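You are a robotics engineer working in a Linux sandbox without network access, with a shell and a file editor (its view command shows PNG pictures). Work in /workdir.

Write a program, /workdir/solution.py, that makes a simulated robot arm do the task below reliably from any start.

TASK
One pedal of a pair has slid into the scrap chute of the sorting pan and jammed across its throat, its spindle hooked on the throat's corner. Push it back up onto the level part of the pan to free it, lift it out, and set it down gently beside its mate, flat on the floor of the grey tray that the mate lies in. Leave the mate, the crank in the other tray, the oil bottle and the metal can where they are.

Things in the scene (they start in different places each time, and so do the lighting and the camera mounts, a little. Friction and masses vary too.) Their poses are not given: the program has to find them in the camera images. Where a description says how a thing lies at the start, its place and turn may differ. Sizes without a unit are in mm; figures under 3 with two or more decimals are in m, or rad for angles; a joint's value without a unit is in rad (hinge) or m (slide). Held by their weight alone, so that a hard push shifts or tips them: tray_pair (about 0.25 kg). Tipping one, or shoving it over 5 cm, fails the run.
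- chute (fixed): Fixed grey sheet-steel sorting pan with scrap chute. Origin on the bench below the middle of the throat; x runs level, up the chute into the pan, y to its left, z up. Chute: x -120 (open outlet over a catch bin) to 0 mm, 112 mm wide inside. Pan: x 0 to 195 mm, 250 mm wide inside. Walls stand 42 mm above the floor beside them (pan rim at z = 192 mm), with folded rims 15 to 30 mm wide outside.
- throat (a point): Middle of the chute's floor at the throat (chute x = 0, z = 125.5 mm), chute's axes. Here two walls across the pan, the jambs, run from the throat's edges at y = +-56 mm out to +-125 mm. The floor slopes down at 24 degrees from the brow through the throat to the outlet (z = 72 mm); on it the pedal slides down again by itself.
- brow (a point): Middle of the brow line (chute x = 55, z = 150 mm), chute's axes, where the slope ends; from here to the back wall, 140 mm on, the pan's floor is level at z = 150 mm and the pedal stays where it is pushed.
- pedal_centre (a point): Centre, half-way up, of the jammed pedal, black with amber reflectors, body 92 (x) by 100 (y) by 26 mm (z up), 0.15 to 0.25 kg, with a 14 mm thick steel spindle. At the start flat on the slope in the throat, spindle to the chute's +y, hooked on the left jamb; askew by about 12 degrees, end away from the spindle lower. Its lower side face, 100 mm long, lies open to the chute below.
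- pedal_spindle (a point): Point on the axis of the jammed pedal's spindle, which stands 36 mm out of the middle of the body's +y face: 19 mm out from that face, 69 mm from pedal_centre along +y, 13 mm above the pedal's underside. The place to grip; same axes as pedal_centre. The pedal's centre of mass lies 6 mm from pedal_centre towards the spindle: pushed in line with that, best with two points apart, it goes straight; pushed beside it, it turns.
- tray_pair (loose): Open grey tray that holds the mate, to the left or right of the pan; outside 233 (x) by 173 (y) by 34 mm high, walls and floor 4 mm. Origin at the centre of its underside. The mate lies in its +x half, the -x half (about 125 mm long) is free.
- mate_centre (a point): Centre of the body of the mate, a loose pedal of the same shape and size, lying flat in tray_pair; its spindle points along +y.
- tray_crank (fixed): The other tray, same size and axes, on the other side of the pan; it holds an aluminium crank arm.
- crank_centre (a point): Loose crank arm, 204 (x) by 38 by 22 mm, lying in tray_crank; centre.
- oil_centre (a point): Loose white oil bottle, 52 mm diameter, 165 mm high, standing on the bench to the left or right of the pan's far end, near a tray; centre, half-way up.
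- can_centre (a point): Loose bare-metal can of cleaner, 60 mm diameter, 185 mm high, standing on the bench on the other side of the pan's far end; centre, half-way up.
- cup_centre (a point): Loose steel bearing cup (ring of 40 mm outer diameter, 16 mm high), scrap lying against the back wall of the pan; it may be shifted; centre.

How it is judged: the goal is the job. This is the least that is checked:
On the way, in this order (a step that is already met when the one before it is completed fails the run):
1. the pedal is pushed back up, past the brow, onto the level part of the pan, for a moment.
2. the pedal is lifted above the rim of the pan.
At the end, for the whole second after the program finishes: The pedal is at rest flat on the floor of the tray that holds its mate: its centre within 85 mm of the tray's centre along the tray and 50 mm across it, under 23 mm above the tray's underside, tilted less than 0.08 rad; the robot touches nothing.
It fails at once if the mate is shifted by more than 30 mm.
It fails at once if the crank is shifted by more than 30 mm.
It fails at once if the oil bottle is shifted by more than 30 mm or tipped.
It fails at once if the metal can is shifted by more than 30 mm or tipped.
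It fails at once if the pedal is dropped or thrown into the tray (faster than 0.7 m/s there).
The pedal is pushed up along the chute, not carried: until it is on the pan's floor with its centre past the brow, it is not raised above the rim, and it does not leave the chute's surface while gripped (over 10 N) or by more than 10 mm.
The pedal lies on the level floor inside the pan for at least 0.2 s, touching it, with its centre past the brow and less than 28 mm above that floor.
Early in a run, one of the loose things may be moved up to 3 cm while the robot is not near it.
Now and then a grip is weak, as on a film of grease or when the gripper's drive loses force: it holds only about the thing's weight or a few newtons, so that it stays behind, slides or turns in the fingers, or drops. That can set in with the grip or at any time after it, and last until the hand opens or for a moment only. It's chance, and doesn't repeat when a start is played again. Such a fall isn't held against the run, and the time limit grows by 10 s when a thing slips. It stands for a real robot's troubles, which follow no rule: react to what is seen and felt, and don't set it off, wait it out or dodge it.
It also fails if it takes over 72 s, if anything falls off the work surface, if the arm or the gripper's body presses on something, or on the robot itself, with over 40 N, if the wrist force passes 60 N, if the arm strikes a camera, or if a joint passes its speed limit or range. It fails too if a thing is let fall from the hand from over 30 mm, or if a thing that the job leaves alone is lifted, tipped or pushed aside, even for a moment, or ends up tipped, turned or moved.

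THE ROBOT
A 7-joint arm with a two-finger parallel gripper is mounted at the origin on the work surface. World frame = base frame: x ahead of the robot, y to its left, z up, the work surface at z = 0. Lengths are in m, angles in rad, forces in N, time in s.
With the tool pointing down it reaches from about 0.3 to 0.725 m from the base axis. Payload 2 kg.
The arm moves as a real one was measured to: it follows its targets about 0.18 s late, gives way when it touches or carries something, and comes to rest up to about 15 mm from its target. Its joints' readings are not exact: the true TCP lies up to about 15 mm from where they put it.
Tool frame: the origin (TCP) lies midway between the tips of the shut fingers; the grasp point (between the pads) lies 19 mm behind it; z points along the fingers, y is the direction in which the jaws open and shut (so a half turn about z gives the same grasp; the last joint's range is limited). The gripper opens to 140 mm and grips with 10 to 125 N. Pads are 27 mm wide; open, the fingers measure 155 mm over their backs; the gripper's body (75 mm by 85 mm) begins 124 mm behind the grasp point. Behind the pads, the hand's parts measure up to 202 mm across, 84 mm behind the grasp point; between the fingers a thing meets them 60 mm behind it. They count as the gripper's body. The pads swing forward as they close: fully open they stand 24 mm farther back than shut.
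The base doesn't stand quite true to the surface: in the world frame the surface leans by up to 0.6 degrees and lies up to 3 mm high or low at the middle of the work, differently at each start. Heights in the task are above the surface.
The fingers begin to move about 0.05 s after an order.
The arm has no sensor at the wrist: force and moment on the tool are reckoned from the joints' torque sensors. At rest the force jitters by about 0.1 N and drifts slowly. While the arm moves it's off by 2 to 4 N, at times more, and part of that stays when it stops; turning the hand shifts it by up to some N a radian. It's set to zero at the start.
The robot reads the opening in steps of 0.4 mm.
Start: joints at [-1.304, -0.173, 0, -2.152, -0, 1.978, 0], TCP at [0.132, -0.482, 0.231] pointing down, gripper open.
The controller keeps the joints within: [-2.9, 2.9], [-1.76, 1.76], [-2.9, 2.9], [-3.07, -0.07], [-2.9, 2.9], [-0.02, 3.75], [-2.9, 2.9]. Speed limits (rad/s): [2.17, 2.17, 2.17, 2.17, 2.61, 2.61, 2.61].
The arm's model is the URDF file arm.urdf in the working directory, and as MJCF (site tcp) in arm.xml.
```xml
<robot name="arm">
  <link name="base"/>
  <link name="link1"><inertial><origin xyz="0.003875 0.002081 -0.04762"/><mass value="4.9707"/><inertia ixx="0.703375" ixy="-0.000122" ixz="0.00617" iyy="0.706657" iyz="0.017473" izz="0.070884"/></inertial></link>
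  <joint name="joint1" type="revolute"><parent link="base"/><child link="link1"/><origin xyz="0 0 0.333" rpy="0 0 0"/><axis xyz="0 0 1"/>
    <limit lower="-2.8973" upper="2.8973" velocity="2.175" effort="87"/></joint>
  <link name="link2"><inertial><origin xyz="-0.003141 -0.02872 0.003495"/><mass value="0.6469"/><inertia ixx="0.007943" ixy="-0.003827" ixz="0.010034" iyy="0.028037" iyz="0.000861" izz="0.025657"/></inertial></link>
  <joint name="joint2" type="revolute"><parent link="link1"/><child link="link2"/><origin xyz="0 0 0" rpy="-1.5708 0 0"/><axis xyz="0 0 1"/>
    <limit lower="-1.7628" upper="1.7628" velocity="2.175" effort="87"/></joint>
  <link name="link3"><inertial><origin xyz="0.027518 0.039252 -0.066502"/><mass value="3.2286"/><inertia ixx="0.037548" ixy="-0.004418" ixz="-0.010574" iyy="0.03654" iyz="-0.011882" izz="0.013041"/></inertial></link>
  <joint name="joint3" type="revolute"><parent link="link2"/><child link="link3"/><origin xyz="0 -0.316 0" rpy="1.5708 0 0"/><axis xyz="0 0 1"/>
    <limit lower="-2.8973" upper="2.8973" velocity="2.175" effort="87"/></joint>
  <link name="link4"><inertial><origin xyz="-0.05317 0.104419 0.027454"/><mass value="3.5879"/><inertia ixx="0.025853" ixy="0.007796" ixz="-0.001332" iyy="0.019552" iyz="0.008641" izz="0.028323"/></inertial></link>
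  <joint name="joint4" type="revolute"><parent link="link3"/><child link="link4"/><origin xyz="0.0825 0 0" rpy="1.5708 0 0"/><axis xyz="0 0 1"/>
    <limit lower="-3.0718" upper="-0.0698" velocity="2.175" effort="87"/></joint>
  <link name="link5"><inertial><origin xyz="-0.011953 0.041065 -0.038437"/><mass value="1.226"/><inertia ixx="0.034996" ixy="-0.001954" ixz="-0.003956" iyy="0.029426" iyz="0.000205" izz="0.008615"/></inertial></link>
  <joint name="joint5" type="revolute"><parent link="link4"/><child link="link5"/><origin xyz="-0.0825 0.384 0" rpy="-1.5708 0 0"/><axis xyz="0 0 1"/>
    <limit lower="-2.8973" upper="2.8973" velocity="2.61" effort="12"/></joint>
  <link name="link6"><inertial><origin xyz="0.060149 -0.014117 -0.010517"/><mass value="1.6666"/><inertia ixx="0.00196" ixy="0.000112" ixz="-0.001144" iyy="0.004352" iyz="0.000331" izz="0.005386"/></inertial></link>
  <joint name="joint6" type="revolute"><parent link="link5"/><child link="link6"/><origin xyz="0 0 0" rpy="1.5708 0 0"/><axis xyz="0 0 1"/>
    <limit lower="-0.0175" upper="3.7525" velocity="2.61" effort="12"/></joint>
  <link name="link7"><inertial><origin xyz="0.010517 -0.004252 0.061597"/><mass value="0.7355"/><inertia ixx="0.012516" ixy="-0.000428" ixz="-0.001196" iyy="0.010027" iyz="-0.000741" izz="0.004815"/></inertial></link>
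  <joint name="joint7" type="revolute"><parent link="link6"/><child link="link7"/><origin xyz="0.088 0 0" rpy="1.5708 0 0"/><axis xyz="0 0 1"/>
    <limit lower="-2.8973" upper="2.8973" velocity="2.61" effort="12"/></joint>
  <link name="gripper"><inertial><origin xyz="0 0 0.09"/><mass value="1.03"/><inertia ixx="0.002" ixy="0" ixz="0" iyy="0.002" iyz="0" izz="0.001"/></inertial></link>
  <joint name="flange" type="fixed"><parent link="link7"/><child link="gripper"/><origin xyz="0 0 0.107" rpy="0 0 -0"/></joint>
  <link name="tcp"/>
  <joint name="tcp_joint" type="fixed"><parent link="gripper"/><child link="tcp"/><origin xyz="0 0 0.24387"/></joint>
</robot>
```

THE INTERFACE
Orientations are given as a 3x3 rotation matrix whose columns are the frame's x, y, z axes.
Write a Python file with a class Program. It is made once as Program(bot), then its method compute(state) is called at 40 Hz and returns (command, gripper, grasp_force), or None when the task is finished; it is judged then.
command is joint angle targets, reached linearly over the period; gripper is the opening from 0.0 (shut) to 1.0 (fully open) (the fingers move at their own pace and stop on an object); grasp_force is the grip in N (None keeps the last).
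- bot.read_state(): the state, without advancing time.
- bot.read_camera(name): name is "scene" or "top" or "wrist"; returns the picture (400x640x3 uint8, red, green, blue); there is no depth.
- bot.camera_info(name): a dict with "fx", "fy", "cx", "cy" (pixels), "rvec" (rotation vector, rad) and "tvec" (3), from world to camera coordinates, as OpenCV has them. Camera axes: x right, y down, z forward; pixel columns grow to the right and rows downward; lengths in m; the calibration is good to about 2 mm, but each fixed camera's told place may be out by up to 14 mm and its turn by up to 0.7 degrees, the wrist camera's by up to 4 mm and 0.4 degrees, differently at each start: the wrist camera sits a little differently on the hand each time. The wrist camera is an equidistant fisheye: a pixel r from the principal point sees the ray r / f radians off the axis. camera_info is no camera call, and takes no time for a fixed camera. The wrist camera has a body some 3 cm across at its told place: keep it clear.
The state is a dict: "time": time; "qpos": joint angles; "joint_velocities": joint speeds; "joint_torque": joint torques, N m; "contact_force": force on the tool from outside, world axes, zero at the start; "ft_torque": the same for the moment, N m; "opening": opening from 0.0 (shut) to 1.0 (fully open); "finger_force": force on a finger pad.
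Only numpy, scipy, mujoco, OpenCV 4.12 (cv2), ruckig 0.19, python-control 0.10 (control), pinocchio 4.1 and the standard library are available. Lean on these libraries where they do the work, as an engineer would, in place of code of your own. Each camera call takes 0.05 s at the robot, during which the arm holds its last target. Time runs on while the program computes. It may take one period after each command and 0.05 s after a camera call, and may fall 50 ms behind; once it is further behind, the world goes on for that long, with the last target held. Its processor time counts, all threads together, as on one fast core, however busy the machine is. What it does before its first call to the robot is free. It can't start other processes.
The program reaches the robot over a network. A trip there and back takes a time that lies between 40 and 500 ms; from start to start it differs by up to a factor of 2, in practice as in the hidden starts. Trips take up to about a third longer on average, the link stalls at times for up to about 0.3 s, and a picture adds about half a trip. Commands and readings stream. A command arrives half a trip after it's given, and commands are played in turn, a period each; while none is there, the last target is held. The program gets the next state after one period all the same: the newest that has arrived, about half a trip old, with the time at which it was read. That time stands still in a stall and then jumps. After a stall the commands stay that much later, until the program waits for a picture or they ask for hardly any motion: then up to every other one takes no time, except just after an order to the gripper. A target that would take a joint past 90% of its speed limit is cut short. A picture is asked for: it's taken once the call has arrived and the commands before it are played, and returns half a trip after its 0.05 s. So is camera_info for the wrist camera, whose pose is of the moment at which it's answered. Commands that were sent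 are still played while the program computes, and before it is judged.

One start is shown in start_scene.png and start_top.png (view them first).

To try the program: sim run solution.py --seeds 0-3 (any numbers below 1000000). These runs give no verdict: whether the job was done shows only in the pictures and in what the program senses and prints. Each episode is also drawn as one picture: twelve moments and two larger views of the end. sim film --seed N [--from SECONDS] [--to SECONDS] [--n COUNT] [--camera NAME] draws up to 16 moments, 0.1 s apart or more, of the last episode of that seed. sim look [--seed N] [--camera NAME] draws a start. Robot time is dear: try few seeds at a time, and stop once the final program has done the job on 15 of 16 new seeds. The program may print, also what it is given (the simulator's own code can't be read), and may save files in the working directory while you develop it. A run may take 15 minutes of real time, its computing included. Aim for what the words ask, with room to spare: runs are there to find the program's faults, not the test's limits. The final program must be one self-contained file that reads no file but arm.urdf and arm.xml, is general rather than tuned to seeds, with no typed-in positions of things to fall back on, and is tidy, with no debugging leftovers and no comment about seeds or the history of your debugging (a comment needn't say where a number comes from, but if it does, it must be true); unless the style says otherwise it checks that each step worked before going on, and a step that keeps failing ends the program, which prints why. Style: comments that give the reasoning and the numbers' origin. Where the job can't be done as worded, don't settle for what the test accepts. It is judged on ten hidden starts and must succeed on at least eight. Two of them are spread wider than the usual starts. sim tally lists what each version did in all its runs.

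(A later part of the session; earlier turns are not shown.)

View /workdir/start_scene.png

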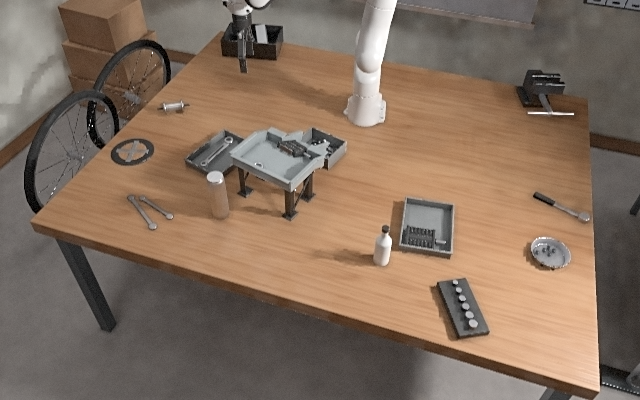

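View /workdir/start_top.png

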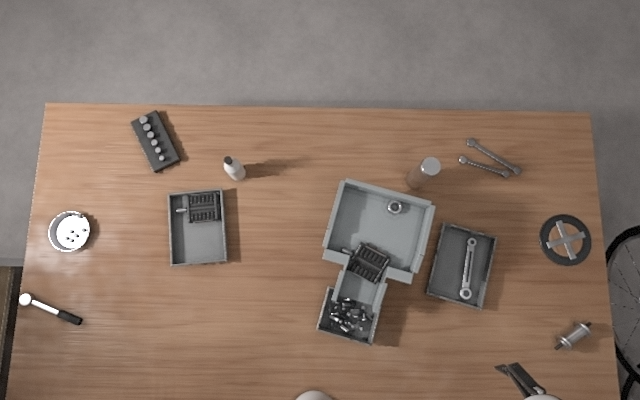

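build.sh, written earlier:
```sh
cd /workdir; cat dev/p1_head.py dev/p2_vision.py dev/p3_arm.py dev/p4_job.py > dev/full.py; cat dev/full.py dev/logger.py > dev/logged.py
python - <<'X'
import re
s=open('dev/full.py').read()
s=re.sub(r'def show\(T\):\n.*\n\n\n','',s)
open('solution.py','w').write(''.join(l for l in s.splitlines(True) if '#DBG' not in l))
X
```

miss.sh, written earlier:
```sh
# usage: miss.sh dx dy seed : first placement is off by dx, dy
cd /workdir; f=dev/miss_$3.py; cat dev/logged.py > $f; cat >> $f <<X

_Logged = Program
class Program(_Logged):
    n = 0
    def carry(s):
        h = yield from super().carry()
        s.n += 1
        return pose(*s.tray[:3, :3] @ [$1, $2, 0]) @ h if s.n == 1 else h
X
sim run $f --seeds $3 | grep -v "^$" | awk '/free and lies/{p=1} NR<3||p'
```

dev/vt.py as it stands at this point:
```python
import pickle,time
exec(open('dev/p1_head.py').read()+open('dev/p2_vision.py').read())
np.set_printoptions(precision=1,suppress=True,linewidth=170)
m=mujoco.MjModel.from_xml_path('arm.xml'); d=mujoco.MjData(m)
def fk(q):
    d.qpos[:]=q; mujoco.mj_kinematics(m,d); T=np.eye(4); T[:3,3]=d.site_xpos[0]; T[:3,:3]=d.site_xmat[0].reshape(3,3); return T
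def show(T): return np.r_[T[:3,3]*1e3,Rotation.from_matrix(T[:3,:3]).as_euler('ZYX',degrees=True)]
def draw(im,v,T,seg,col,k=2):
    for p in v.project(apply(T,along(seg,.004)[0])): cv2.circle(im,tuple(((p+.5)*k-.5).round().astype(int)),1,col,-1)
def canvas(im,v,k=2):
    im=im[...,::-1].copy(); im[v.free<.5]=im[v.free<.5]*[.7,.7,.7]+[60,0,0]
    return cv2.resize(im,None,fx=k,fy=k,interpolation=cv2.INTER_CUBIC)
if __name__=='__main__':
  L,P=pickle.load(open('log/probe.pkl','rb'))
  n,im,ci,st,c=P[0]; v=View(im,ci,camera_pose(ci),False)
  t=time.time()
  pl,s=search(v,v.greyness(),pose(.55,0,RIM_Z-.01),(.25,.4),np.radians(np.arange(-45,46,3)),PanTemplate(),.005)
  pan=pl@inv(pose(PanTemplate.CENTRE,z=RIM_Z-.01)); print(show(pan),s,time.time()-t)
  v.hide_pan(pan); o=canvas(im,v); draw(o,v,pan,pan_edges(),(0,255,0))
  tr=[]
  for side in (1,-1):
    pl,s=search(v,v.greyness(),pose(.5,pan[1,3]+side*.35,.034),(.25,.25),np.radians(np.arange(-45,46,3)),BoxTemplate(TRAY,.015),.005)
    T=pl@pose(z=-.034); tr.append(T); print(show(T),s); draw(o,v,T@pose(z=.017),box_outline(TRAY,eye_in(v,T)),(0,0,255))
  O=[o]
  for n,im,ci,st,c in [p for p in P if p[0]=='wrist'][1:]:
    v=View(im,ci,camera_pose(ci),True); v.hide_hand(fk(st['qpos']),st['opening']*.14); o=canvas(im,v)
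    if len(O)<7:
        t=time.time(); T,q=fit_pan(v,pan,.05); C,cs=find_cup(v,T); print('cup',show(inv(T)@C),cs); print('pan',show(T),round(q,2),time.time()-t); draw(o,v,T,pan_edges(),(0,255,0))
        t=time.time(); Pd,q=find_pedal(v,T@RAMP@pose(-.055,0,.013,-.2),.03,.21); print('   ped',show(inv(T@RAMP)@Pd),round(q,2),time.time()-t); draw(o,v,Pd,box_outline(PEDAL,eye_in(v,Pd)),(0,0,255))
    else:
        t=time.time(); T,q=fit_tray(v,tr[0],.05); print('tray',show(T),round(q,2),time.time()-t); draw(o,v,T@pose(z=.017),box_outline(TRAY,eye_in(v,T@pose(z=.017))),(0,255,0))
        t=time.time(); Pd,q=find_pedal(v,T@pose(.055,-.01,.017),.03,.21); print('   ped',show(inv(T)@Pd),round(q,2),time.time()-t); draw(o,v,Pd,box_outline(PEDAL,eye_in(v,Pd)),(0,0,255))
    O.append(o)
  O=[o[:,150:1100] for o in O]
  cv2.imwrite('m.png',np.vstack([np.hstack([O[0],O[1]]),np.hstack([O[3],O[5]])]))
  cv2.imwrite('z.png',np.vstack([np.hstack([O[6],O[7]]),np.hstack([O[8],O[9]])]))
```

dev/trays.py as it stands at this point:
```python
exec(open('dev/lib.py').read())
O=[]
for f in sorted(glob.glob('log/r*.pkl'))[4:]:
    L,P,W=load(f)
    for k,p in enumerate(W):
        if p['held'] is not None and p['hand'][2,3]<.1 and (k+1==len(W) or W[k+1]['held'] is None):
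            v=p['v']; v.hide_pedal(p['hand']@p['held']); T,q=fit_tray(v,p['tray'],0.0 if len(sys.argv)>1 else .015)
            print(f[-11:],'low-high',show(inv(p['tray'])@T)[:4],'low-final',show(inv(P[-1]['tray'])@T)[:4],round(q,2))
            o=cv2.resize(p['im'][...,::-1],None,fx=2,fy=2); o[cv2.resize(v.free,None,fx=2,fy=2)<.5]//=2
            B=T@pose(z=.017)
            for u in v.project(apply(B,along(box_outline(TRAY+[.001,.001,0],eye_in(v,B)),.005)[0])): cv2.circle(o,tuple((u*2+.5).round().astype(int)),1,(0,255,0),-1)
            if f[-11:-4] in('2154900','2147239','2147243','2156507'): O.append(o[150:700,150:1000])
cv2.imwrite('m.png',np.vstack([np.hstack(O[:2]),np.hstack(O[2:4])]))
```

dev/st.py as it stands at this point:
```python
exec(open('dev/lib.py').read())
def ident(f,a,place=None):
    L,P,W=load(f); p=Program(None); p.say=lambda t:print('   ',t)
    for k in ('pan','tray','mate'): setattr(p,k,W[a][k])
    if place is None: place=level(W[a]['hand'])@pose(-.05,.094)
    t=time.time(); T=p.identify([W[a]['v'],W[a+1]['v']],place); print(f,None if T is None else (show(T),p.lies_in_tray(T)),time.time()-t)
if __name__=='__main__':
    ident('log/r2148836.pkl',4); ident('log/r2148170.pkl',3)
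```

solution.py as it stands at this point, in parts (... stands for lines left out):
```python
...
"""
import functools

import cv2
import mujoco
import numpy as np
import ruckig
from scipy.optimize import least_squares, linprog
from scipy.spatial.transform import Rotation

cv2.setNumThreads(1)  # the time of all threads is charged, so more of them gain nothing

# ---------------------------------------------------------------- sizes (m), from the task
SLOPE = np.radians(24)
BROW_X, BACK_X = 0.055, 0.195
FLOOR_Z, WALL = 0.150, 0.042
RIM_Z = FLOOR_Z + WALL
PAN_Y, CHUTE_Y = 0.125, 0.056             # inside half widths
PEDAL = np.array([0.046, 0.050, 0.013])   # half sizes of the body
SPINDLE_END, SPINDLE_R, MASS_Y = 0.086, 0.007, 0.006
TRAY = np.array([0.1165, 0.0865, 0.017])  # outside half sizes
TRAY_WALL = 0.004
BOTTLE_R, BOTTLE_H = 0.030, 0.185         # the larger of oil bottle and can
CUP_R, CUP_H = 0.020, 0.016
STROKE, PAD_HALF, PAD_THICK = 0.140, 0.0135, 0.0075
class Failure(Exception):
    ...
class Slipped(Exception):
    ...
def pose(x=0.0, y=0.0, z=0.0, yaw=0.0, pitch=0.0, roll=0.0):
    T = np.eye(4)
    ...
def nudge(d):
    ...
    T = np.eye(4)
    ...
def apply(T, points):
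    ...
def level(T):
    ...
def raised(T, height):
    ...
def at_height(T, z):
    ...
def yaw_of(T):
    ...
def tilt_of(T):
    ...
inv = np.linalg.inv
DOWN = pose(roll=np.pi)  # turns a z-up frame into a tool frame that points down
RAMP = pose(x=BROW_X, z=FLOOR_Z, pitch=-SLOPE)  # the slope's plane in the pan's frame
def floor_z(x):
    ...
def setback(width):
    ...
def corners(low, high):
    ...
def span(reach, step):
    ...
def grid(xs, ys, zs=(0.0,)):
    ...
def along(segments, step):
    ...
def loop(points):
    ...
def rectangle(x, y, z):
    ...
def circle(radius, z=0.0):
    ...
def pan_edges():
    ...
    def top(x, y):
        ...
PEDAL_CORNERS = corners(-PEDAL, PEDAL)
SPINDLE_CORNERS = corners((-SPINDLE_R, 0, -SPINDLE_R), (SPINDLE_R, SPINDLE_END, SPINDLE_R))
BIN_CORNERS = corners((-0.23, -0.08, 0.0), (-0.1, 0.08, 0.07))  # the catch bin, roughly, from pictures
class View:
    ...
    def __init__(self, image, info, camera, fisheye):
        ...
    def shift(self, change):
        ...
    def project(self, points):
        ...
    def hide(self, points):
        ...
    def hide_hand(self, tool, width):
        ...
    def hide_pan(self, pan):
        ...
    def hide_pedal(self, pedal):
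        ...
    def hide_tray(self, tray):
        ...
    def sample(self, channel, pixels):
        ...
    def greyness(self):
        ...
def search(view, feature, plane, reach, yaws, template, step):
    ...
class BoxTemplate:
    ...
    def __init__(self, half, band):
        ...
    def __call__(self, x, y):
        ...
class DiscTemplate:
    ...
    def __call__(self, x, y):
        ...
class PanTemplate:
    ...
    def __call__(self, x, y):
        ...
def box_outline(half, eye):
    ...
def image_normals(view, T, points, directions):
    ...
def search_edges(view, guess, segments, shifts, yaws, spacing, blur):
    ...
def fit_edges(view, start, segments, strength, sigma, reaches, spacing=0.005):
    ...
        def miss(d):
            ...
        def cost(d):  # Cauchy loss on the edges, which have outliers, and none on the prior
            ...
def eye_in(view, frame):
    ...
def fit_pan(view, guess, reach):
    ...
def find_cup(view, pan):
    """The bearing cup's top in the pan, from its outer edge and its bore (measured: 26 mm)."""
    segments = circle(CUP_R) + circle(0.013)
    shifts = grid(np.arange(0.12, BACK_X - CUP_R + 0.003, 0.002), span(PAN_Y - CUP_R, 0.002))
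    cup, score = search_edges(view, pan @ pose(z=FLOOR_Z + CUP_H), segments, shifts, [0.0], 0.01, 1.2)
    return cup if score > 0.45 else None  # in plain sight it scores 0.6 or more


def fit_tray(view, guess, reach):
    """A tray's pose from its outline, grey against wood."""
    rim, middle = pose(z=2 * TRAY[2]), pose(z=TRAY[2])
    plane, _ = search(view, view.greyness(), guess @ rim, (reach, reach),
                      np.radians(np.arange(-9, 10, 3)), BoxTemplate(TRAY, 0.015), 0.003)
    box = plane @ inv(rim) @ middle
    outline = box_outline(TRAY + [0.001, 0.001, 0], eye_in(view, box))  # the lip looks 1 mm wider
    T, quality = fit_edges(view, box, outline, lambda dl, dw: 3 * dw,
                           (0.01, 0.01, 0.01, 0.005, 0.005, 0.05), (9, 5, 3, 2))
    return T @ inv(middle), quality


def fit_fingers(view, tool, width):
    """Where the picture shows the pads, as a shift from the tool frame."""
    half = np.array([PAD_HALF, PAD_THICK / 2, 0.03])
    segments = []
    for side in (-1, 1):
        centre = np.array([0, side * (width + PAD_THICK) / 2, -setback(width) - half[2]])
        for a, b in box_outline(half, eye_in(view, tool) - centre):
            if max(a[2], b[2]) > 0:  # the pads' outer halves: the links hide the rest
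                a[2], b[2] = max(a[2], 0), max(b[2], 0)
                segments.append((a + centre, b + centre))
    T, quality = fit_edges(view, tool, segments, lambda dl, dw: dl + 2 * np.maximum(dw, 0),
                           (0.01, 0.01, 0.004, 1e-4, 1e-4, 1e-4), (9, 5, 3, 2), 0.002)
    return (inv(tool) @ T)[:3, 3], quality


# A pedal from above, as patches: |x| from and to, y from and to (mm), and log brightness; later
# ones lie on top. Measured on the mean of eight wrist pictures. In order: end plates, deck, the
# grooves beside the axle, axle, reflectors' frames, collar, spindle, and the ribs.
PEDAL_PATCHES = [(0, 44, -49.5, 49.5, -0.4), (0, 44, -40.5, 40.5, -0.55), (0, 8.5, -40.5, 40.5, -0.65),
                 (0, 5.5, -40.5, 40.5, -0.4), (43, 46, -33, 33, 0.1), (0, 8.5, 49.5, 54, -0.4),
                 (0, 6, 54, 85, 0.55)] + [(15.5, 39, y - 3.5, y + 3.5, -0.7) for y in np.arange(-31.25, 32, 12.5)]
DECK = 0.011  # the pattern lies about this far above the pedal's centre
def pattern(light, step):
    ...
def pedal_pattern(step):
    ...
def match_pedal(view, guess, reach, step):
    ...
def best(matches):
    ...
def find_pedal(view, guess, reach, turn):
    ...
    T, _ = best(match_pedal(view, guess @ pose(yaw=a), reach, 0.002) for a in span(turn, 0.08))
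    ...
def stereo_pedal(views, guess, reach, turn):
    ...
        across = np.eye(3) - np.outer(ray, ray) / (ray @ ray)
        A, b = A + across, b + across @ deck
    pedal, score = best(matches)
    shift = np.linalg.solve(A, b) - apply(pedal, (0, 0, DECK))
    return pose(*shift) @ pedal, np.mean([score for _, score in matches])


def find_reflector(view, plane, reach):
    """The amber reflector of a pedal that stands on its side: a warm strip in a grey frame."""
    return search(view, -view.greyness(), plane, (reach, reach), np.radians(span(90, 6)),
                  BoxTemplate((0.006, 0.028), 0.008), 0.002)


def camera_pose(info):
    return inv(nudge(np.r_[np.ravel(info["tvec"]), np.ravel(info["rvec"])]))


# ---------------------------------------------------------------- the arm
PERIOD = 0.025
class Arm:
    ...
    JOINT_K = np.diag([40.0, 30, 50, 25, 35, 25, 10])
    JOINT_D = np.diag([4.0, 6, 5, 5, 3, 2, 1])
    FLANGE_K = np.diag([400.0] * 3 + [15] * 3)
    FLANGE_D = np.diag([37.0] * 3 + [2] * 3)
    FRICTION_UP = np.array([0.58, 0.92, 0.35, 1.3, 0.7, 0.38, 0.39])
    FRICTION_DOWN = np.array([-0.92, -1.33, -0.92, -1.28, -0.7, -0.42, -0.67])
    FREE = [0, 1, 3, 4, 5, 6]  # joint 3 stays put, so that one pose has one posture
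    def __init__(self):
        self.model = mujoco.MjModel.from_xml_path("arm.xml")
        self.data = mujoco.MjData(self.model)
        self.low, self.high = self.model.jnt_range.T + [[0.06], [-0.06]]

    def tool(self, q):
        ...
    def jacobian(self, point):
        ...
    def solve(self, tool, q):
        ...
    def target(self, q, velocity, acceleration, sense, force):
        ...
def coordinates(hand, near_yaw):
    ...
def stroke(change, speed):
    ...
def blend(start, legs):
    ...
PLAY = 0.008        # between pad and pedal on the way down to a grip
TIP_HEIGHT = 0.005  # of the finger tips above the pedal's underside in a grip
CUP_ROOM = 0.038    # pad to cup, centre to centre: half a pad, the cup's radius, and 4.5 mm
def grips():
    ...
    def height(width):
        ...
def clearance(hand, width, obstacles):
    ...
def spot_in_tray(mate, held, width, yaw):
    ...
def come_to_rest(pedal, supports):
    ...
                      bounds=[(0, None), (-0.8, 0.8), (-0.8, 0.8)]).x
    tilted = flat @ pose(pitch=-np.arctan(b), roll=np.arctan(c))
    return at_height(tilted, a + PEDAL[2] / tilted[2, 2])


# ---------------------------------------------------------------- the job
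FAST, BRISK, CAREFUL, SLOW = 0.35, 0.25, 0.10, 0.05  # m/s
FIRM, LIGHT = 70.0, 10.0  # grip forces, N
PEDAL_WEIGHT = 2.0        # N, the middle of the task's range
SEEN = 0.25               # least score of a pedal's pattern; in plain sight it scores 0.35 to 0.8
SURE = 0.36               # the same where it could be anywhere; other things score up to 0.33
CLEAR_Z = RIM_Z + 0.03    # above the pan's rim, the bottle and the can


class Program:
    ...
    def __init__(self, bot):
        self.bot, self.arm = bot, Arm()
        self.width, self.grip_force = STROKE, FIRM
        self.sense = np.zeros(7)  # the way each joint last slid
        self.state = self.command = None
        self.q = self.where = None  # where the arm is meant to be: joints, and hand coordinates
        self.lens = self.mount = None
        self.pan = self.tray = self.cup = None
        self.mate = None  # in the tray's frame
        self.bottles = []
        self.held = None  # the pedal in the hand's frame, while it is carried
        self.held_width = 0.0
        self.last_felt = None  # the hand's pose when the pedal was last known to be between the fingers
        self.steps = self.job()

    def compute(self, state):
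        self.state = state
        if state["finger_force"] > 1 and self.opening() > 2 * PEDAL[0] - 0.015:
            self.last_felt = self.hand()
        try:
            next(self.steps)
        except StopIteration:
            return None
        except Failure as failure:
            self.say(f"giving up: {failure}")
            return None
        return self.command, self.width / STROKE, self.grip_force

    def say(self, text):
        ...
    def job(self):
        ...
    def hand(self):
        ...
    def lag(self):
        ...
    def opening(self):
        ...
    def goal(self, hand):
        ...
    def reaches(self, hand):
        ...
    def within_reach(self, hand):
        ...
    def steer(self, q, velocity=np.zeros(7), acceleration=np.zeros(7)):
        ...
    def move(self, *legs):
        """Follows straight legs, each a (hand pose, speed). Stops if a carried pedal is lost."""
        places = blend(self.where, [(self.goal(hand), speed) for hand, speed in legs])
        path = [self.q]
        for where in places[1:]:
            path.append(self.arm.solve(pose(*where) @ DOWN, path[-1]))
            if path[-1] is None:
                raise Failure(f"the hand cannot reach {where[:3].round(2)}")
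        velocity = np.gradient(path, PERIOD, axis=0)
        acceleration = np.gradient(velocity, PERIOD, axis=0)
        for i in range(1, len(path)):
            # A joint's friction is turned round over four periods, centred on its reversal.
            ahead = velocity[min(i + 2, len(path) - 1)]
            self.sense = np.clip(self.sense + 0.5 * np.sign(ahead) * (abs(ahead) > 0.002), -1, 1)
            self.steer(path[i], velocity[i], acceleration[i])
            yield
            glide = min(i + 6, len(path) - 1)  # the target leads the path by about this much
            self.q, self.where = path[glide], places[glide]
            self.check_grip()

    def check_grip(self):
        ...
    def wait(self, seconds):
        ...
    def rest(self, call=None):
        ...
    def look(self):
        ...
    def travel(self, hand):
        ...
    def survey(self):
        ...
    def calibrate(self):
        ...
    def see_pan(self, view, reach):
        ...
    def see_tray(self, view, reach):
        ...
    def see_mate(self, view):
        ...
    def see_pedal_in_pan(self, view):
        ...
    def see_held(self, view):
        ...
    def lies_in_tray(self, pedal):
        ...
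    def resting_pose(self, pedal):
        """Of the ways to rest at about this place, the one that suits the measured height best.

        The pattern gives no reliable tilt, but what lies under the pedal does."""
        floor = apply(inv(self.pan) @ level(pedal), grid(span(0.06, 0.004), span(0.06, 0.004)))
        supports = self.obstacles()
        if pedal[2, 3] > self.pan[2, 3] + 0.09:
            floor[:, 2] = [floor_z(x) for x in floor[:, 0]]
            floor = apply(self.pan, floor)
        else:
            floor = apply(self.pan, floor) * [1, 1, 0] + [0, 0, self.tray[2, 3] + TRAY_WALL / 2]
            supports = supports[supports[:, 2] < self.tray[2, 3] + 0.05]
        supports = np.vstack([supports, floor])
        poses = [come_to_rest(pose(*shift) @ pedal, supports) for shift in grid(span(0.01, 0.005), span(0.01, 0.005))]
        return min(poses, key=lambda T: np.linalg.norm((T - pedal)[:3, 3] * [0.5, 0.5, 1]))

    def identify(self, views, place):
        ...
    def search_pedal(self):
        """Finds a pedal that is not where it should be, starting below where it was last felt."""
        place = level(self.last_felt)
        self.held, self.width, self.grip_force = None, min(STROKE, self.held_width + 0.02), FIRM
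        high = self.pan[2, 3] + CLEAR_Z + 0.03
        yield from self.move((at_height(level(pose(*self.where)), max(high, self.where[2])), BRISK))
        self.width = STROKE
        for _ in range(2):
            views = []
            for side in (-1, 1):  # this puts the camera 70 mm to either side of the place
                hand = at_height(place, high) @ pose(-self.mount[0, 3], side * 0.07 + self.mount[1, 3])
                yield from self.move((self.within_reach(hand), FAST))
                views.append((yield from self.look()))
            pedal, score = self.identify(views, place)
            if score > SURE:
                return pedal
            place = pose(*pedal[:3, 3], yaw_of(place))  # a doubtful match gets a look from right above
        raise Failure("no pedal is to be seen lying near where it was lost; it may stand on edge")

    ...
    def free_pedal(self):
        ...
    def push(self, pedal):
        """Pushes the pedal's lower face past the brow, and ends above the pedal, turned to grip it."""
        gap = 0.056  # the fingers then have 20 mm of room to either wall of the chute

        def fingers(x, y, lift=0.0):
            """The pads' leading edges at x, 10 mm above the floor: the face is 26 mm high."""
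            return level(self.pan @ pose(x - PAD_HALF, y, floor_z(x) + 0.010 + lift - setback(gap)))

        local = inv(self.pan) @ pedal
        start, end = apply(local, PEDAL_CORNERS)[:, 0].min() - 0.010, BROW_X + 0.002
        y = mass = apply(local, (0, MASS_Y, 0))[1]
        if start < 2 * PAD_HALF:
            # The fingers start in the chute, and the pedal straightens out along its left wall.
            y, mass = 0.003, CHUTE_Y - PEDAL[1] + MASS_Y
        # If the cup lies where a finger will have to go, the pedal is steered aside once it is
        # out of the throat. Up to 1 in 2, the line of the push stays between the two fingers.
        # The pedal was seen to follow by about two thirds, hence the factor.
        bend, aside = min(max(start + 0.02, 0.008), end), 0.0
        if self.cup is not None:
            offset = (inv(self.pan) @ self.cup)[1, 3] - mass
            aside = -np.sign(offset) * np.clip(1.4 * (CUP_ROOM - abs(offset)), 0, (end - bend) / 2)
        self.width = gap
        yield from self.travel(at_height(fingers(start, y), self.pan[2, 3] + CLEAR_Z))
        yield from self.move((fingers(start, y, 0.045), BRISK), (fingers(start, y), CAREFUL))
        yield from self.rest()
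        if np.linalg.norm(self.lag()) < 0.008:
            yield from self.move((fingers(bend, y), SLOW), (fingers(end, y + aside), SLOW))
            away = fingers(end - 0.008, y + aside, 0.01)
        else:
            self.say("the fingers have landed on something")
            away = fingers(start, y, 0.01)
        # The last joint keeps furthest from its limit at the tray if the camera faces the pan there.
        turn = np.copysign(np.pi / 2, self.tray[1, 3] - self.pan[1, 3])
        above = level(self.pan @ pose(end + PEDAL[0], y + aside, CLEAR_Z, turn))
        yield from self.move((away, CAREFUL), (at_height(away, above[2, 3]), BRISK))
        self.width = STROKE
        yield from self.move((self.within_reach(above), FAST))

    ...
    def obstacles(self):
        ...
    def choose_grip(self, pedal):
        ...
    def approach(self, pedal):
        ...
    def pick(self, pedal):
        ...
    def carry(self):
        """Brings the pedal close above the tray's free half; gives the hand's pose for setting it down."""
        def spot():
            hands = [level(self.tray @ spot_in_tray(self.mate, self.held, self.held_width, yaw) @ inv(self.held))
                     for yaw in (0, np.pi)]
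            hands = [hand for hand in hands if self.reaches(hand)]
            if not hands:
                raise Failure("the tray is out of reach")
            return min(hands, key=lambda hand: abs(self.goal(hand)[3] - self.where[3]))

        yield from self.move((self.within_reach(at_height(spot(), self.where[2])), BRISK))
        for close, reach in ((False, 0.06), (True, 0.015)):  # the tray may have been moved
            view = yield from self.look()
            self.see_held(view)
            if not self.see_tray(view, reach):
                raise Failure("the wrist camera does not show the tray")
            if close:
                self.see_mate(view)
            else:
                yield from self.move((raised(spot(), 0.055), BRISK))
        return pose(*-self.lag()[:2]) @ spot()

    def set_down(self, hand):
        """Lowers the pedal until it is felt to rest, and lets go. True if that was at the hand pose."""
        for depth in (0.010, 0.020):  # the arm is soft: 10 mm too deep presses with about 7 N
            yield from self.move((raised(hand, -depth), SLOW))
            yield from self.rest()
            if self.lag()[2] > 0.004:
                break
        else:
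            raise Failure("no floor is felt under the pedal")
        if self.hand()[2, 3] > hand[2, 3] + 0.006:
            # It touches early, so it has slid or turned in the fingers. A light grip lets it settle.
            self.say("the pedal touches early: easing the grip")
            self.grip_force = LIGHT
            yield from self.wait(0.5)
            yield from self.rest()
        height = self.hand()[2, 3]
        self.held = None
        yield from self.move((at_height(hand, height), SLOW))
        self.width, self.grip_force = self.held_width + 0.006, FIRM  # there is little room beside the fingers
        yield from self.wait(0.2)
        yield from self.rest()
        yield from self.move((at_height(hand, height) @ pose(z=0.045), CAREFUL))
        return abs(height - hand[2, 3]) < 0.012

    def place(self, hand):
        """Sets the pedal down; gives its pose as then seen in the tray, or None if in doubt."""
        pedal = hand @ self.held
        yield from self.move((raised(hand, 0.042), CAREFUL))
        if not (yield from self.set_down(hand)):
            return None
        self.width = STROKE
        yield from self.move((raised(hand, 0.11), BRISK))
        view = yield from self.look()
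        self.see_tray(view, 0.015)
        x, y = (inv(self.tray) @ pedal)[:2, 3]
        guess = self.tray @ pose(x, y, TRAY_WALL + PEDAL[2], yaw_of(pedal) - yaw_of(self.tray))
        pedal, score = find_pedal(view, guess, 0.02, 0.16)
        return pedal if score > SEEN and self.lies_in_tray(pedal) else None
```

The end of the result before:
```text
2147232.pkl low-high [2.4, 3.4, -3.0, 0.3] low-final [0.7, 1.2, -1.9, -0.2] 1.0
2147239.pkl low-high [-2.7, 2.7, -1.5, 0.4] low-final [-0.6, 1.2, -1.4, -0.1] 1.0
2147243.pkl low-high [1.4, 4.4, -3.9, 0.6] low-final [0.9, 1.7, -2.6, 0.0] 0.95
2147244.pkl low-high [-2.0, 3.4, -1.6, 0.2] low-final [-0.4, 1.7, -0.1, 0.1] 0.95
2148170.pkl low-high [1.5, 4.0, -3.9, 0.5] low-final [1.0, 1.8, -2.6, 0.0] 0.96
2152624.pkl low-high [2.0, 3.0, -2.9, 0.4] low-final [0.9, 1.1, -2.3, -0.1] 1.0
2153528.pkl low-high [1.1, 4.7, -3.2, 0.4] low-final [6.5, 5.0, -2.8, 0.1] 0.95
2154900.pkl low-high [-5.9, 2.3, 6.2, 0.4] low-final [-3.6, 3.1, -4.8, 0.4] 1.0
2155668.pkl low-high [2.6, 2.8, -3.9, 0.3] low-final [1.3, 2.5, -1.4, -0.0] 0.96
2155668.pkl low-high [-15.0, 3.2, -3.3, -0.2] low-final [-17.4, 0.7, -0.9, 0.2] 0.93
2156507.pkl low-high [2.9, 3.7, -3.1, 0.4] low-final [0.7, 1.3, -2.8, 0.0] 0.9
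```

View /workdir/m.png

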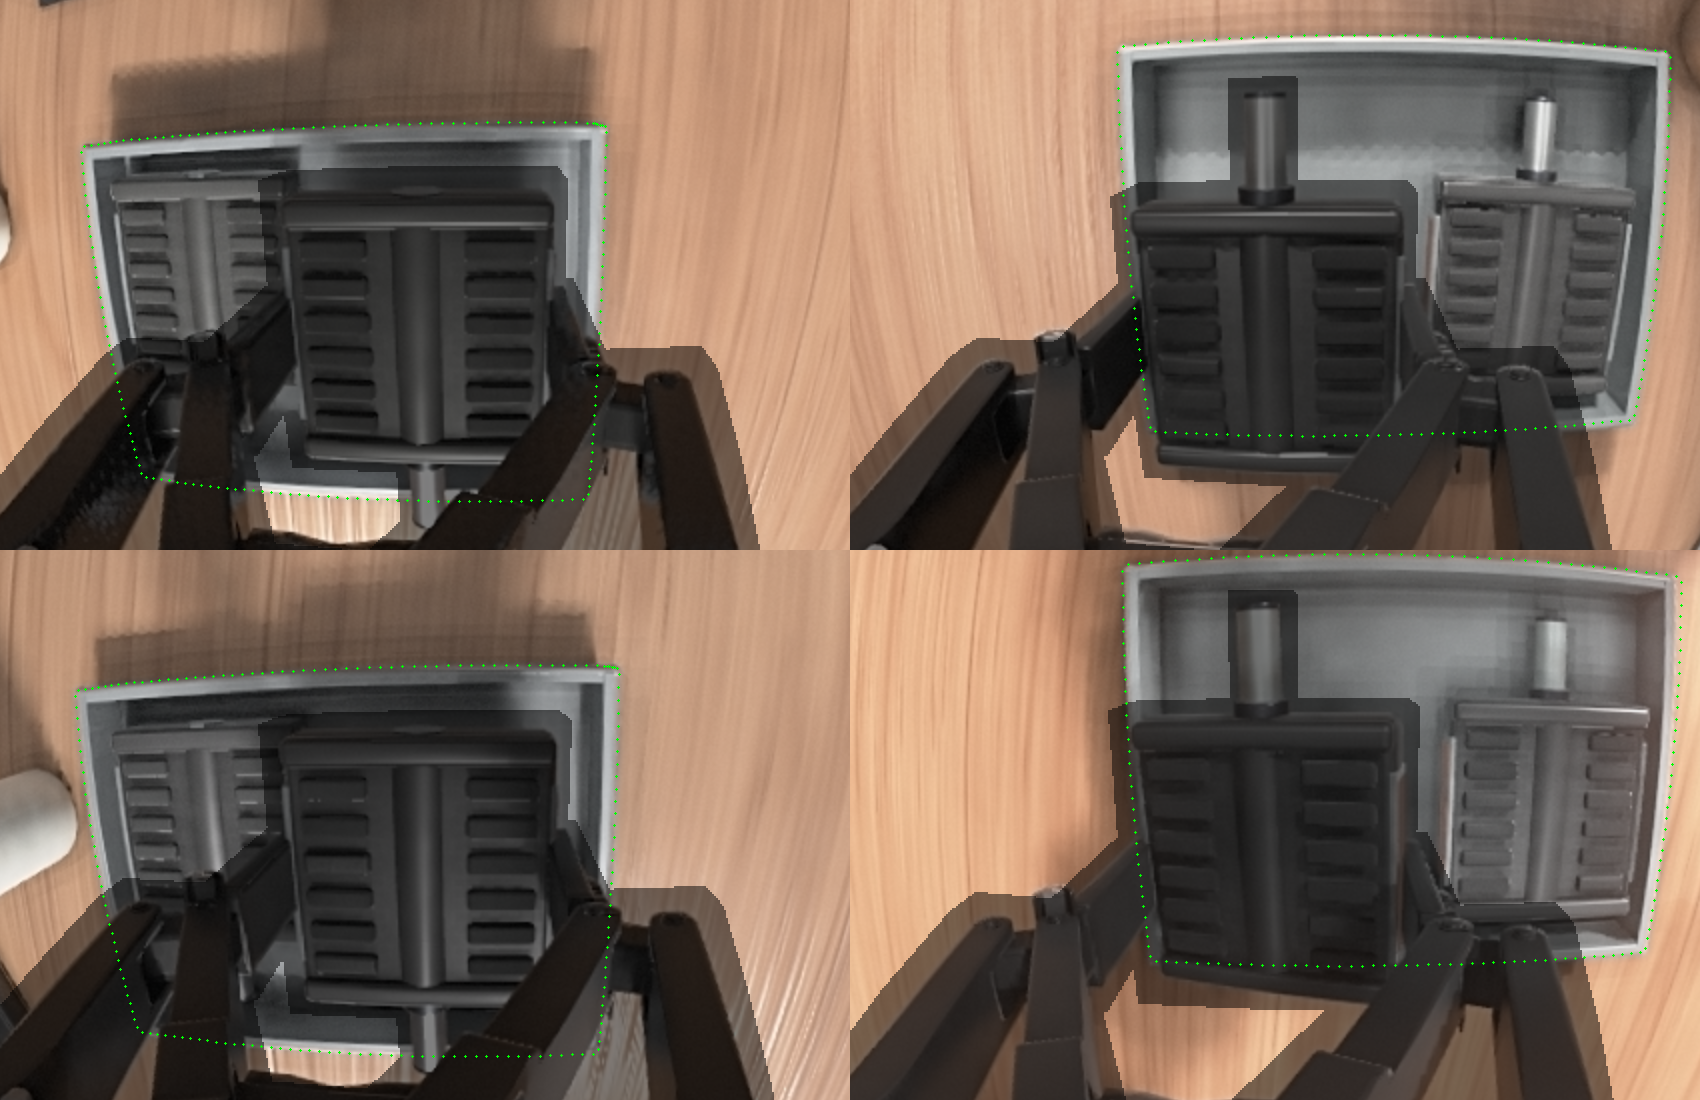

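```bash
cd /workdir; python - <<'E'
s=open('dev/p2_vision.py').read()
i=s.index('def find_reflector'); j=s.index('def camera_pose'); s=s[:i]+s[j:]
i=s.index('def fit_tray'); j=s.index('# A pedal from above')
s=s[:i]+'''def fit_tray(view, guess, reach):
    """A tray's pose from its outline, grey against wood. With a `reach` of 0 the guess is only
    refined, which is safer when much of the tray is hidden."""
    rim, middle = pose(z=2 * TRAY[2]), pose(z=TRAY[2])
    if reach:
        plane, _ = search(view, view.greyness(), guess @ rim, (reach, reach),
                          np.radians(span(12, 3)), BoxTemplate(TRAY, 0.015), 0.003)
        guess = plane @ inv(rim)
    box = guess @ middle
    outline = box_outline(TRAY + [0.001, 0.001, 0], eye_in(view, box))  # the lip looks 1 mm wider
    T, quality = fit_edges(view, box, outline, lambda dl, dw: 3 * dw,
                           (0.01, 0.01, 0.01, 0.005, 0.005, 0.05), (14, 9, 5, 3, 2))
    return T @ inv(middle), quality


'''+s[j:]
open('dev/p2_vision.py','w').write(s)
s=open('dev/p4_job.py').read()
s=s.replace("((False, 0.06), (True, 0.015))","((False, 0.06), (True, 0))").replace("self.see_tray(view, 0.015)","self.see_tray(view, 0)")
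s=s.replace('''        poses = [come_to_rest(pose(*shift) @ pedal, supports) for shift in grid(span(0.01, 0.005), span(0.01, 0.005))]
        return min(poses, key=lambda T: np.linalg.norm((T - pedal)[:3, 3] * [0.5, 0.5, 1]))''','''        shifts = grid(span(0.005, 0.0025), span(0.005, 0.0025))
        poses = [come_to_rest(pose(*shift) @ pedal, supports) for shift in shifts]
        return min(poses, key=lambda T: np.linalg.norm((T - pedal)[:3, 3] * [1, 1, 0.5]))  # height is less sure''')
s=s.replace('''            self.grip_force = LIGHT
''','''            self.width = self.held_width - 0.0005  # the fingers give 1 mm per 25 N
''').replace("FIRM, LIGHT = 70.0, 10.0  # grip forces, N","GRIP_FORCE = 70.0         # N")
s=s.replace("self.width, self.grip_force = STROKE, FIRM","self.width = STROKE").replace("self.width / STROKE, self.grip_force","self.width / STROKE, GRIP_FORCE")
s=s.replace("self.held, self.width, self.grip_force = None, min(STROKE, self.held_width + 0.02), FIRM","self.held, self.width = None, self.held_width + 2 * PLAY")
s=s.replace("self.width, self.grip_force = self.held_width + 0.006, FIRM","self.width = self.held_width + 0.006").replace("FIRM / 2","GRIP_FORCE / 2")
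s=s.replace('''        for i in range(1, len(path)):
            # A joint''','''        for i in range(1, len(path)):
            # A joint''')
s=s.replace('''                raise Failure(f"the hand cannot reach {where[:3].round(2)}")
''','''                raise Failure(f"the hand cannot reach {where[:3].round(2)}")
        slower = abs(np.diff(path, axis=0)).max() / PERIOD / JOINT_SPEED
        if slower > 1:
            ticks = np.arange(len(path))
            times = np.linspace(0, ticks[-1], int(len(path) * slower))
            path, places = (make_interp_spline(ticks, rows)(times) for rows in (path, places))
''')
s=s.replace("GRIP_FORCE = 70.0 ","JOINT_SPEED = 1.5         # rad/s, 70 % of the lowest limit\nGRIP_FORCE = 70.0 ")
open('dev/p4_job.py','w').write(s)
h=open('dev/p1_head.py').read().replace("from scipy.optimize","from scipy.interpolate import make_interp_spline\nfrom scipy.optimize")
open('dev/p1_head.py','w').write(h)
s=open('dev/p3_arm.py').read()
s=s.replace("[[0.06], [-0.06]]\n","[[0.06], [-0.06]]\n        self.high[3] = -0.7  # near -0.47 the elbow is straight and the arm loses a freedom\n")
open('dev/p3_arm.py','w').write(s)
E
sh dev/build.sh; grep -n "FIRM\|LIGHT\|grip_force" solution.py; python dev/trays.py 0
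cat >> dev/st.py <<'E'
    ident('log/r2154900.pkl',5); ident('log/r2153059.pkl',-2); ident('log/r2153528.pkl',-2); ident('log/r2155668.pkl',6)
E
python dev/st.py | grep log
python - <<'E'
import pickle,cv2,numpy as np,glob
O=[]
for f in sorted(glob.glob('log/r*.pkl'))[4:]:
    L,P=pickle.load(open(f,'rb')); a,b=[cv2.cvtColor(p['im'],cv2.COLOR_RGB2GRAY) for p in (P[0],P[-1])]
    O.append(np.dstack([a,a,b])[110:340,110:530])
while len(O)%4:O.append(O[0]*0)
cv2.imwrite('m.png',np.vstack([np.hstack(O[i:i+4]) for i in range(0,len(O),4)]))
E
```

View /workdir/m.png

```text
2147232.pkl low-high [2.4, 3.4, -2.9, 0.3] low-final [0.7, 1.2, -1.9, -0.2] 1.0
2147239.pkl low-high [-2.6, 2.7, -1.5, 0.4] low-final [-0.5, 1.1, -1.4, -0.1] 1.0
2147243.pkl low-high [1.4, 4.3, -3.8, 0.6] low-final [0.9, 1.6, -2.5, -0.0] 0.95
2147244.pkl low-high [-1.9, 3.4, -1.7, 0.2] low-final [-0.4, 1.7, -0.2, 0.1] 0.95
2148170.pkl low-high [1.5, 4.0, -3.9, 0.5] low-final [1.0, 1.7, -2.6, 0.0] 0.96
2152624.pkl low-high [2.0, 3.0, -2.8, 0.4] low-final [0.9, 1.0, -2.2, -0.1] 1.0
2153528.pkl low-high [1.1, 4.6, -3.2, 0.4] low-final [6.5, 5.0, -2.7, 0.1] 0.98
2154900.pkl low-high [-5.7, 2.3, 6.1, 0.3] low-final [-3.4, 3.1, -4.9, 0.3] 1.0
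2155668.pkl low-high [2.6, 2.8, -3.8, 0.3] low-final [1.3, 2.4, -1.4, -0.0] 0.96
2155668.pkl low-high [0.0, 3.1, -3.3, -0.2] low-final [-2.4, 0.7, -0.9, 0.2] 1.0
2156507.pkl low-high [2.9, 3.7, -3.0, 0.4] low-final [0.8, 1.3, -2.7, -0.0] 0.9
Traceback (most recent call last):
  File "/workdir/dev/st.py", line 8, in <module>
    ident('log/r2148836.pkl',4); ident('log/r2148170.pkl',3)
    ~~~~~^^^^^^^^^^^^^^^^^^^^^^
  File "/workdir/dev/st.py", line 6, in ident
    t=time.time(); T=p.identify([W[a]['v'],W[a+1]['v']],place); print(f,None if T is None else (show(T),p.lies_in_tray(T)),time.time()-t)
                                                                                                ~~~~^^^
  File "<string>", line 643, in show
TypeError: tuple indices must be integers or slices, not tuple
```

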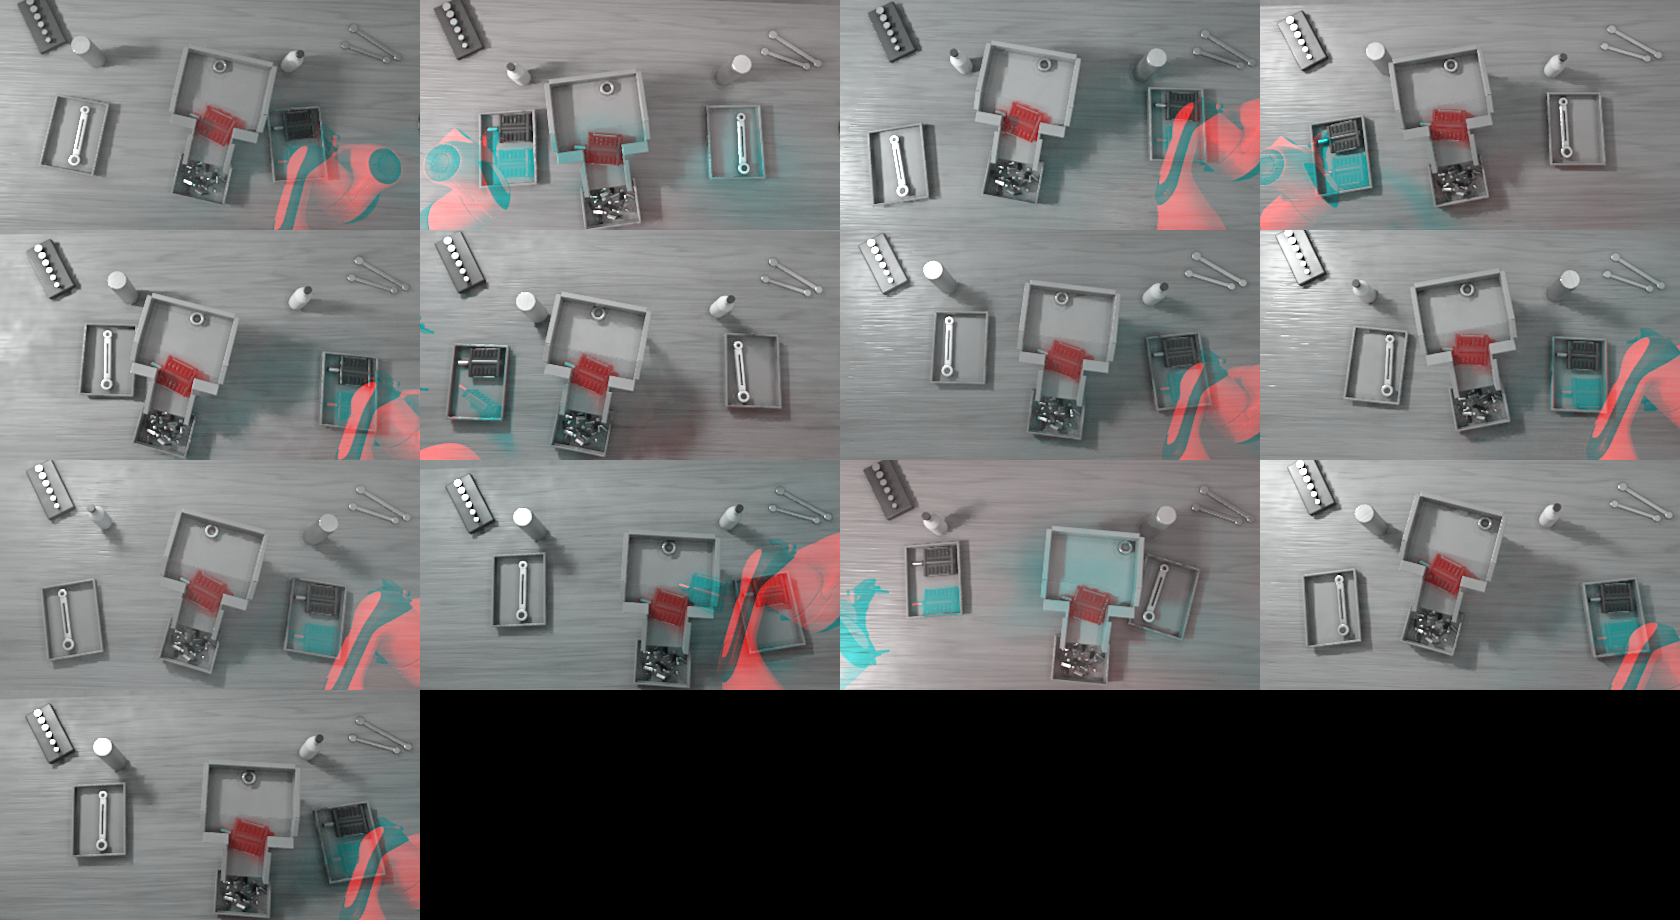

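```bash
cd /workdir; sed -i 's/print(f,None if T is None else (show(T),p.lies_in_tray(T)),time.time()-t)/print(f,show(inv(p.tray)@T[0]),round(T[1],2),p.lies_in_tray(T[0]),round(time.time()-t,1))/' dev/st.py; python dev/st.py | grep log
cat > dev/stress.py <<'E'
exec(open('dev/lib.py').read())
rng=np.random.default_rng(0)
for f in sorted(glob.glob('log/r*.pkl'))[4:]:
    L,P,W=load(f); out=[]
    ref=W[1]['pan']; E=[]
    for i in range(4):
        g=pose(*rng.uniform(-1,1,3)*[.036,.036,0])@at_height(level(ref),ref[2,3]+rng.uniform(-.018,.018))@pose(yaw=rng.uniform(-.06,.06))
        T,q=fit_pan(W[0]['v'],g,.048); E.append((round(np.linalg.norm((T-ref)[:3,3])*1e3),round(q,2)))
    for k,p in enumerate(W[:-1]):
        if p['held'] is not None and p['hand'][2,3]>.2 and W[k+1]['hand'][2,3]<.1 and W[k+1]['held'] is not None:
            v=p['v']; v.hide_pedal(p['hand']@p['held']); ref=W[k+1]['tray']
            for i in range(12):
                a=rng.uniform(0,7); g=pose(.045*np.cos(a),.045*np.sin(a),rng.uniform(-.012,.012))@ref@pose(yaw=rng.uniform(-.15,.15))
                T,q=fit_tray(v,g,.06); out.append(round(np.linalg.norm((T-ref)[:2,3])*1e3) if q>.7 else 'x')
    print(f[-11:],[(a,float(b)) for a,b in E],out)
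E
python dev/stress.py
```

```text
log/r2148836.pkl [-2.0, -42.1, 45.2, -0.5, -0.0, -2.6] 0.15 False 2.6
log/r2148170.pkl [19.9, 279.8, 15.1, -11.9, 0.0, 0.0] 0.6 False 3.0
log/r2154900.pkl [-74.5, -23.5, 33.4, 1.1, 21.5, -0.0] 0.62 False 2.5
log/r2153059.pkl [-54.7, -27.9, 15.0, 3.2, -0.0, 0.0] 0.68 True 2.4
log/r2153528.pkl [-63.5, -27.8, 15.0, 2.6, -0.0, 0.0] 0.66 True 2.5
log/r2155668.pkl [26.3, -32.5, 160.4, -177.4, 22.6, 11.1] 0.16 False 2.6
2147232.pkl [(0, 0.9), (0, 0.9), (0, 0.9), (0, 0.92)] [0, 0, 1, 0, 0, 0, 0, 0, 0, 0, 0, 0]
2147239.pkl [(0, 0.87), (0, 0.89), (0, 0.87), (0, 0.88)] [1, 1, 1, 1, 1, 3, 1, 1, 0, 0, 1, 1]
2147243.pkl [(0, 0.94), (0, 0.94), (0, 0.94), (0, 0.94)] [0, 1, 0, 1, 1, 0, 0, 0, 0, 0, 1, 0]
2147244.pkl [(0, 0.88), (0, 0.88), (0, 0.87), (0, 0.89)] [0, 0, 0, 1, 1, 0, 3, 1, 1, 1, 1, 3]
2148170.pkl [(0, 0.9), (0, 0.91), (0, 0.88), (0, 0.88)] [0, 0, 0, 0, 0, 0, 0, 0, 0, 0, 1, 1]
2148836.pkl [(0, 0.91), (0, 0.92), (0, 0.92), (0, 0.91)] []
2152624.pkl [(0, 0.93), (0, 0.93), (0, 0.93), (0, 0.93)] [0, 0, 0, 1, 0, 0, 0, 0, 0, 0, 0, 0]
2153059.pkl [(0, 0.91), (0, 0.91), (0, 0.9), (0, 0.9)] []
2153528.pkl [(0, 0.92), (0, 0.91), (0, 0.93), (0, 0.91)] [0, 0, 0, 0, 0, 0, 0, 0, 0, 0, 0, 0]
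2153947.pkl [(0, 0.95), (0, 0.95), (0, 0.95), (0, 0.94)] []
2154900.pkl [(0, 0.9), (0, 0.9), (0, 0.9), (0, 0.9)] [3, 3, 2, 2, 3, 2, 2, 2, 4, 4, 2, 3]
2155668.pkl [(0, 0.94), (0, 0.92), (0, 0.92), (0, 0.93)] [0, 0, 0, 0, 0, 0, 0, 0, 0, 0, 0, 0, 0, 1, 0, 0, 0, 0, 0, 0, 0, 1, 0, 1]
2156507.pkl [(0, 0.95), (0, 0.95), (0, 0.95), (0, 0.95)] [0, 0, 0, 0, 0, 0, 0, 0, 0, 0, 0, 0]
```

```bash
cd /workdir; sh dev/miss.sh -0.03 0 19 | grep -v "lag\|  tray \["
cat dev/logged.py > dev/tilt.py; cat >> dev/tilt.py <<'X'

_Logged = Program
class Program(_Logged):
    n = 0
    def move(s, *legs):
        if s.held is None and s.held_width and s.n == 0:
            s.n = 1
            pads = pose(z=0.018)
            legs = [(h @ pads @ pose(pitch=0.3) @ inv(pads) @ pose(z=0.003), v) for h, v in legs]
        elif s.held is not None and s.n == 1:
            s.n = 2
            yield from super().move((pose(z=0.04) @ pose(*s.where), 0.1))
        yield from super().move(*legs)
X
sim run dev/tilt.py --seeds 20 | awk '/free and lies/{p=1} NR<3||p'
cat > dev/kin.py <<'E'
exec(open('solution.py').read())
import collections
rng=np.random.default_rng(1); res=collections.Counter(); peak=0;J7=0
class V:
    def hide_pedal(s,p): pass
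class K(Program):
    def say(s,t): pass
    def survey(s):
        s.pan,s.tray=s.P,s.T; s.mate=pose(.06,-.018,.017); s.n=0
    def calibrate(s): s.mount=pose(-.078,-.024,-.224)
    def rest(s,call=None):
        yield from s.wait(.25)
    def look(s):
        yield from s.wait(.25); return V()
    def see_pan(s,v,r): return True
    see_tray=see_pan
    def see_mate(s,v): pass
    def see_held(s,v): return True
    def see_pedal_in_pan(s,v):
        s.n+=1; s.cup=s.pan@pose(.172,s.cy,.166)
        return s.pan@RAMP@pose(-.058,-.006,.013,-.27) if s.n==1 else s.pan@pose(.103,.006,.163)
    def lag(s): return np.array([0,0,.006 if s.held is not None else 0])
    def place(s,h):
        p=h@s.held; yield from s.move((raised(h,.042),CAREFUL)); yield from s.set_down(h); yield from s.move((raised(h,.11),BRISK)); return p
for i in range(150):
    p=K(None); x,y=rng.uniform(.44,.62),rng.uniform(-.19,.19); p.P=pose(x,y,.007,rng.uniform(-.45,.45)); side=rng.choice([-1,1]); p.cy=rng.uniform(-.09,.06)
    p.T=pose(rng.uniform(.36,.68),y+side*rng.uniform(.26,.55),.008,rng.uniform(-.4,.4))
    rp=np.hypot(*(p.P@pose(.103))[:2,3]); rt=np.hypot(*(p.T@pose(-.05,-.018))[:2,3])
    if max(rp,rt)>.745: continue
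    q=np.array([-1.304,-.173,0,-2.152,0,1.978,0]); w=1; Q=[]
    try:
        while True:
            op=max(w,.089/.14) if p.held_width else w
            p.state=dict(time=0,qpos=q,opening=op,finger_force=75.); next(p.steps); q=p.q; w=p.width/.14; Q.append(p.command)
    except StopIteration: res['ok']+=1
    except Failure as e: res[str(e)[:25]]+=1; print(round(rp,3),round(rt,3),e)
    Q=np.array(Q); J7=max(J7,abs(Q[:,6]).max())
print(res,J7)
E
python dev/kin.py
```

```text
seed 19: ran (2.09 s, 0.07 s of it while the program computed)
  peaks (forces smoothed over 0.04 s; joint_speed as a share of its limit): {'wrist_N': 0.1, 'joint_speed': 0.0}
seed 20: ran (1.93 s, 0.07 s of it while the program computed)
  peaks (forces smoothed over 0.04 s; joint_speed as a share of its limit): {'wrist_N': 0.11, 'joint_speed': 0.0}
Counter({'ok': 126}) 2.2150073495829825
```

```bash
cd /workdir; sim run dev/logged.py --seeds 19; f=$(ls -t log/r*.pkl | head -1); python - <<E
exec(open('dev/lib.py').read())
for f in sorted(glob.glob('log/r*.pkl'))[-3:]:
    L,P=pickle.load(open(f,'rb')); print(f,len(L),[(p['name'],p['st']['time']) for p in P])
E
```

```text
seed 19: ran (2.09 s, 0.07 s of it while the program computed)
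  peaks (forces smoothed over 0.04 s; joint_speed as a share of its limit): {'wrist_N': 0.1, 'joint_speed': 0.0}
  printed:
    Traceback (most recent call last):
      File "/workdir/dev/logged.py", line 1181, in compute
        try: r = super().compute(st)
                 ~~~~~~~~~~~~~~~^^^^
      File "/workdir/dev/logged.py", line 669, in compute
        next(self.steps)
        ~~~~^^^^^^^^^^^^
      File "/workdir/dev/logged.py", line 684, in job
        self.calibrate()
        ~~~~~~~~~~~~~~^^
      File "/workdir/dev/logged.py", line 839, in calibrate
        shift, quality = fit_fingers(view, tool, self.opening())
                         ^^^^^^^^^^^
    NameError: name 'fit_fingers' is not defined
      0.0 s  pan [530.9, 48.3, 0.0, -12.0, 0.0, 0.0] 1.44
      0.0 s  tray [524.0, -355.7, 0.0, 3.0, 0.0, 0.0] 1.58 -0.03
      0.0 s  tray [604.0, 300.3, 0.0, 3.0, 0.0, 0.0] 1.26 0.52
    Traceback (most recent call last):
      File "/workdir/dev/logged.py", line 1181, in compute
        try: r = super().compute(st)
                 ~~~~~~~~~~~~~~~^^^^
      File "/workdir/dev/logged.py", line 669, in compute
        next(self.steps)
        ~~~~^^^^^^^^^^^^
      File "/workdir/dev/logged.py", line 684, in job
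        self.calibrate()
        ~~~~~~~~~~~~~~^^
      File "/workdir/dev/logged.py", line 839, in calibrate
        shift, quality = fit_fingers(view, tool, self.opening())
                         ^^^^^^^^^^^
    NameError: name 'fit_fingers' is not defined
    
    log/r2158707.pkl
1 run
log/r2158184.pkl 1 [('top', 0.2583), ('wrist', 0.5), ('top', 0.7417)]
log/r2158254.pkl 1 [('top', 0.1333), ('wrist', 0.3667), ('top', 0.6)]
log/r2158707.pkl 1 [('top', 0.2583), ('wrist', 0.5), ('top', 0.7417)]
```

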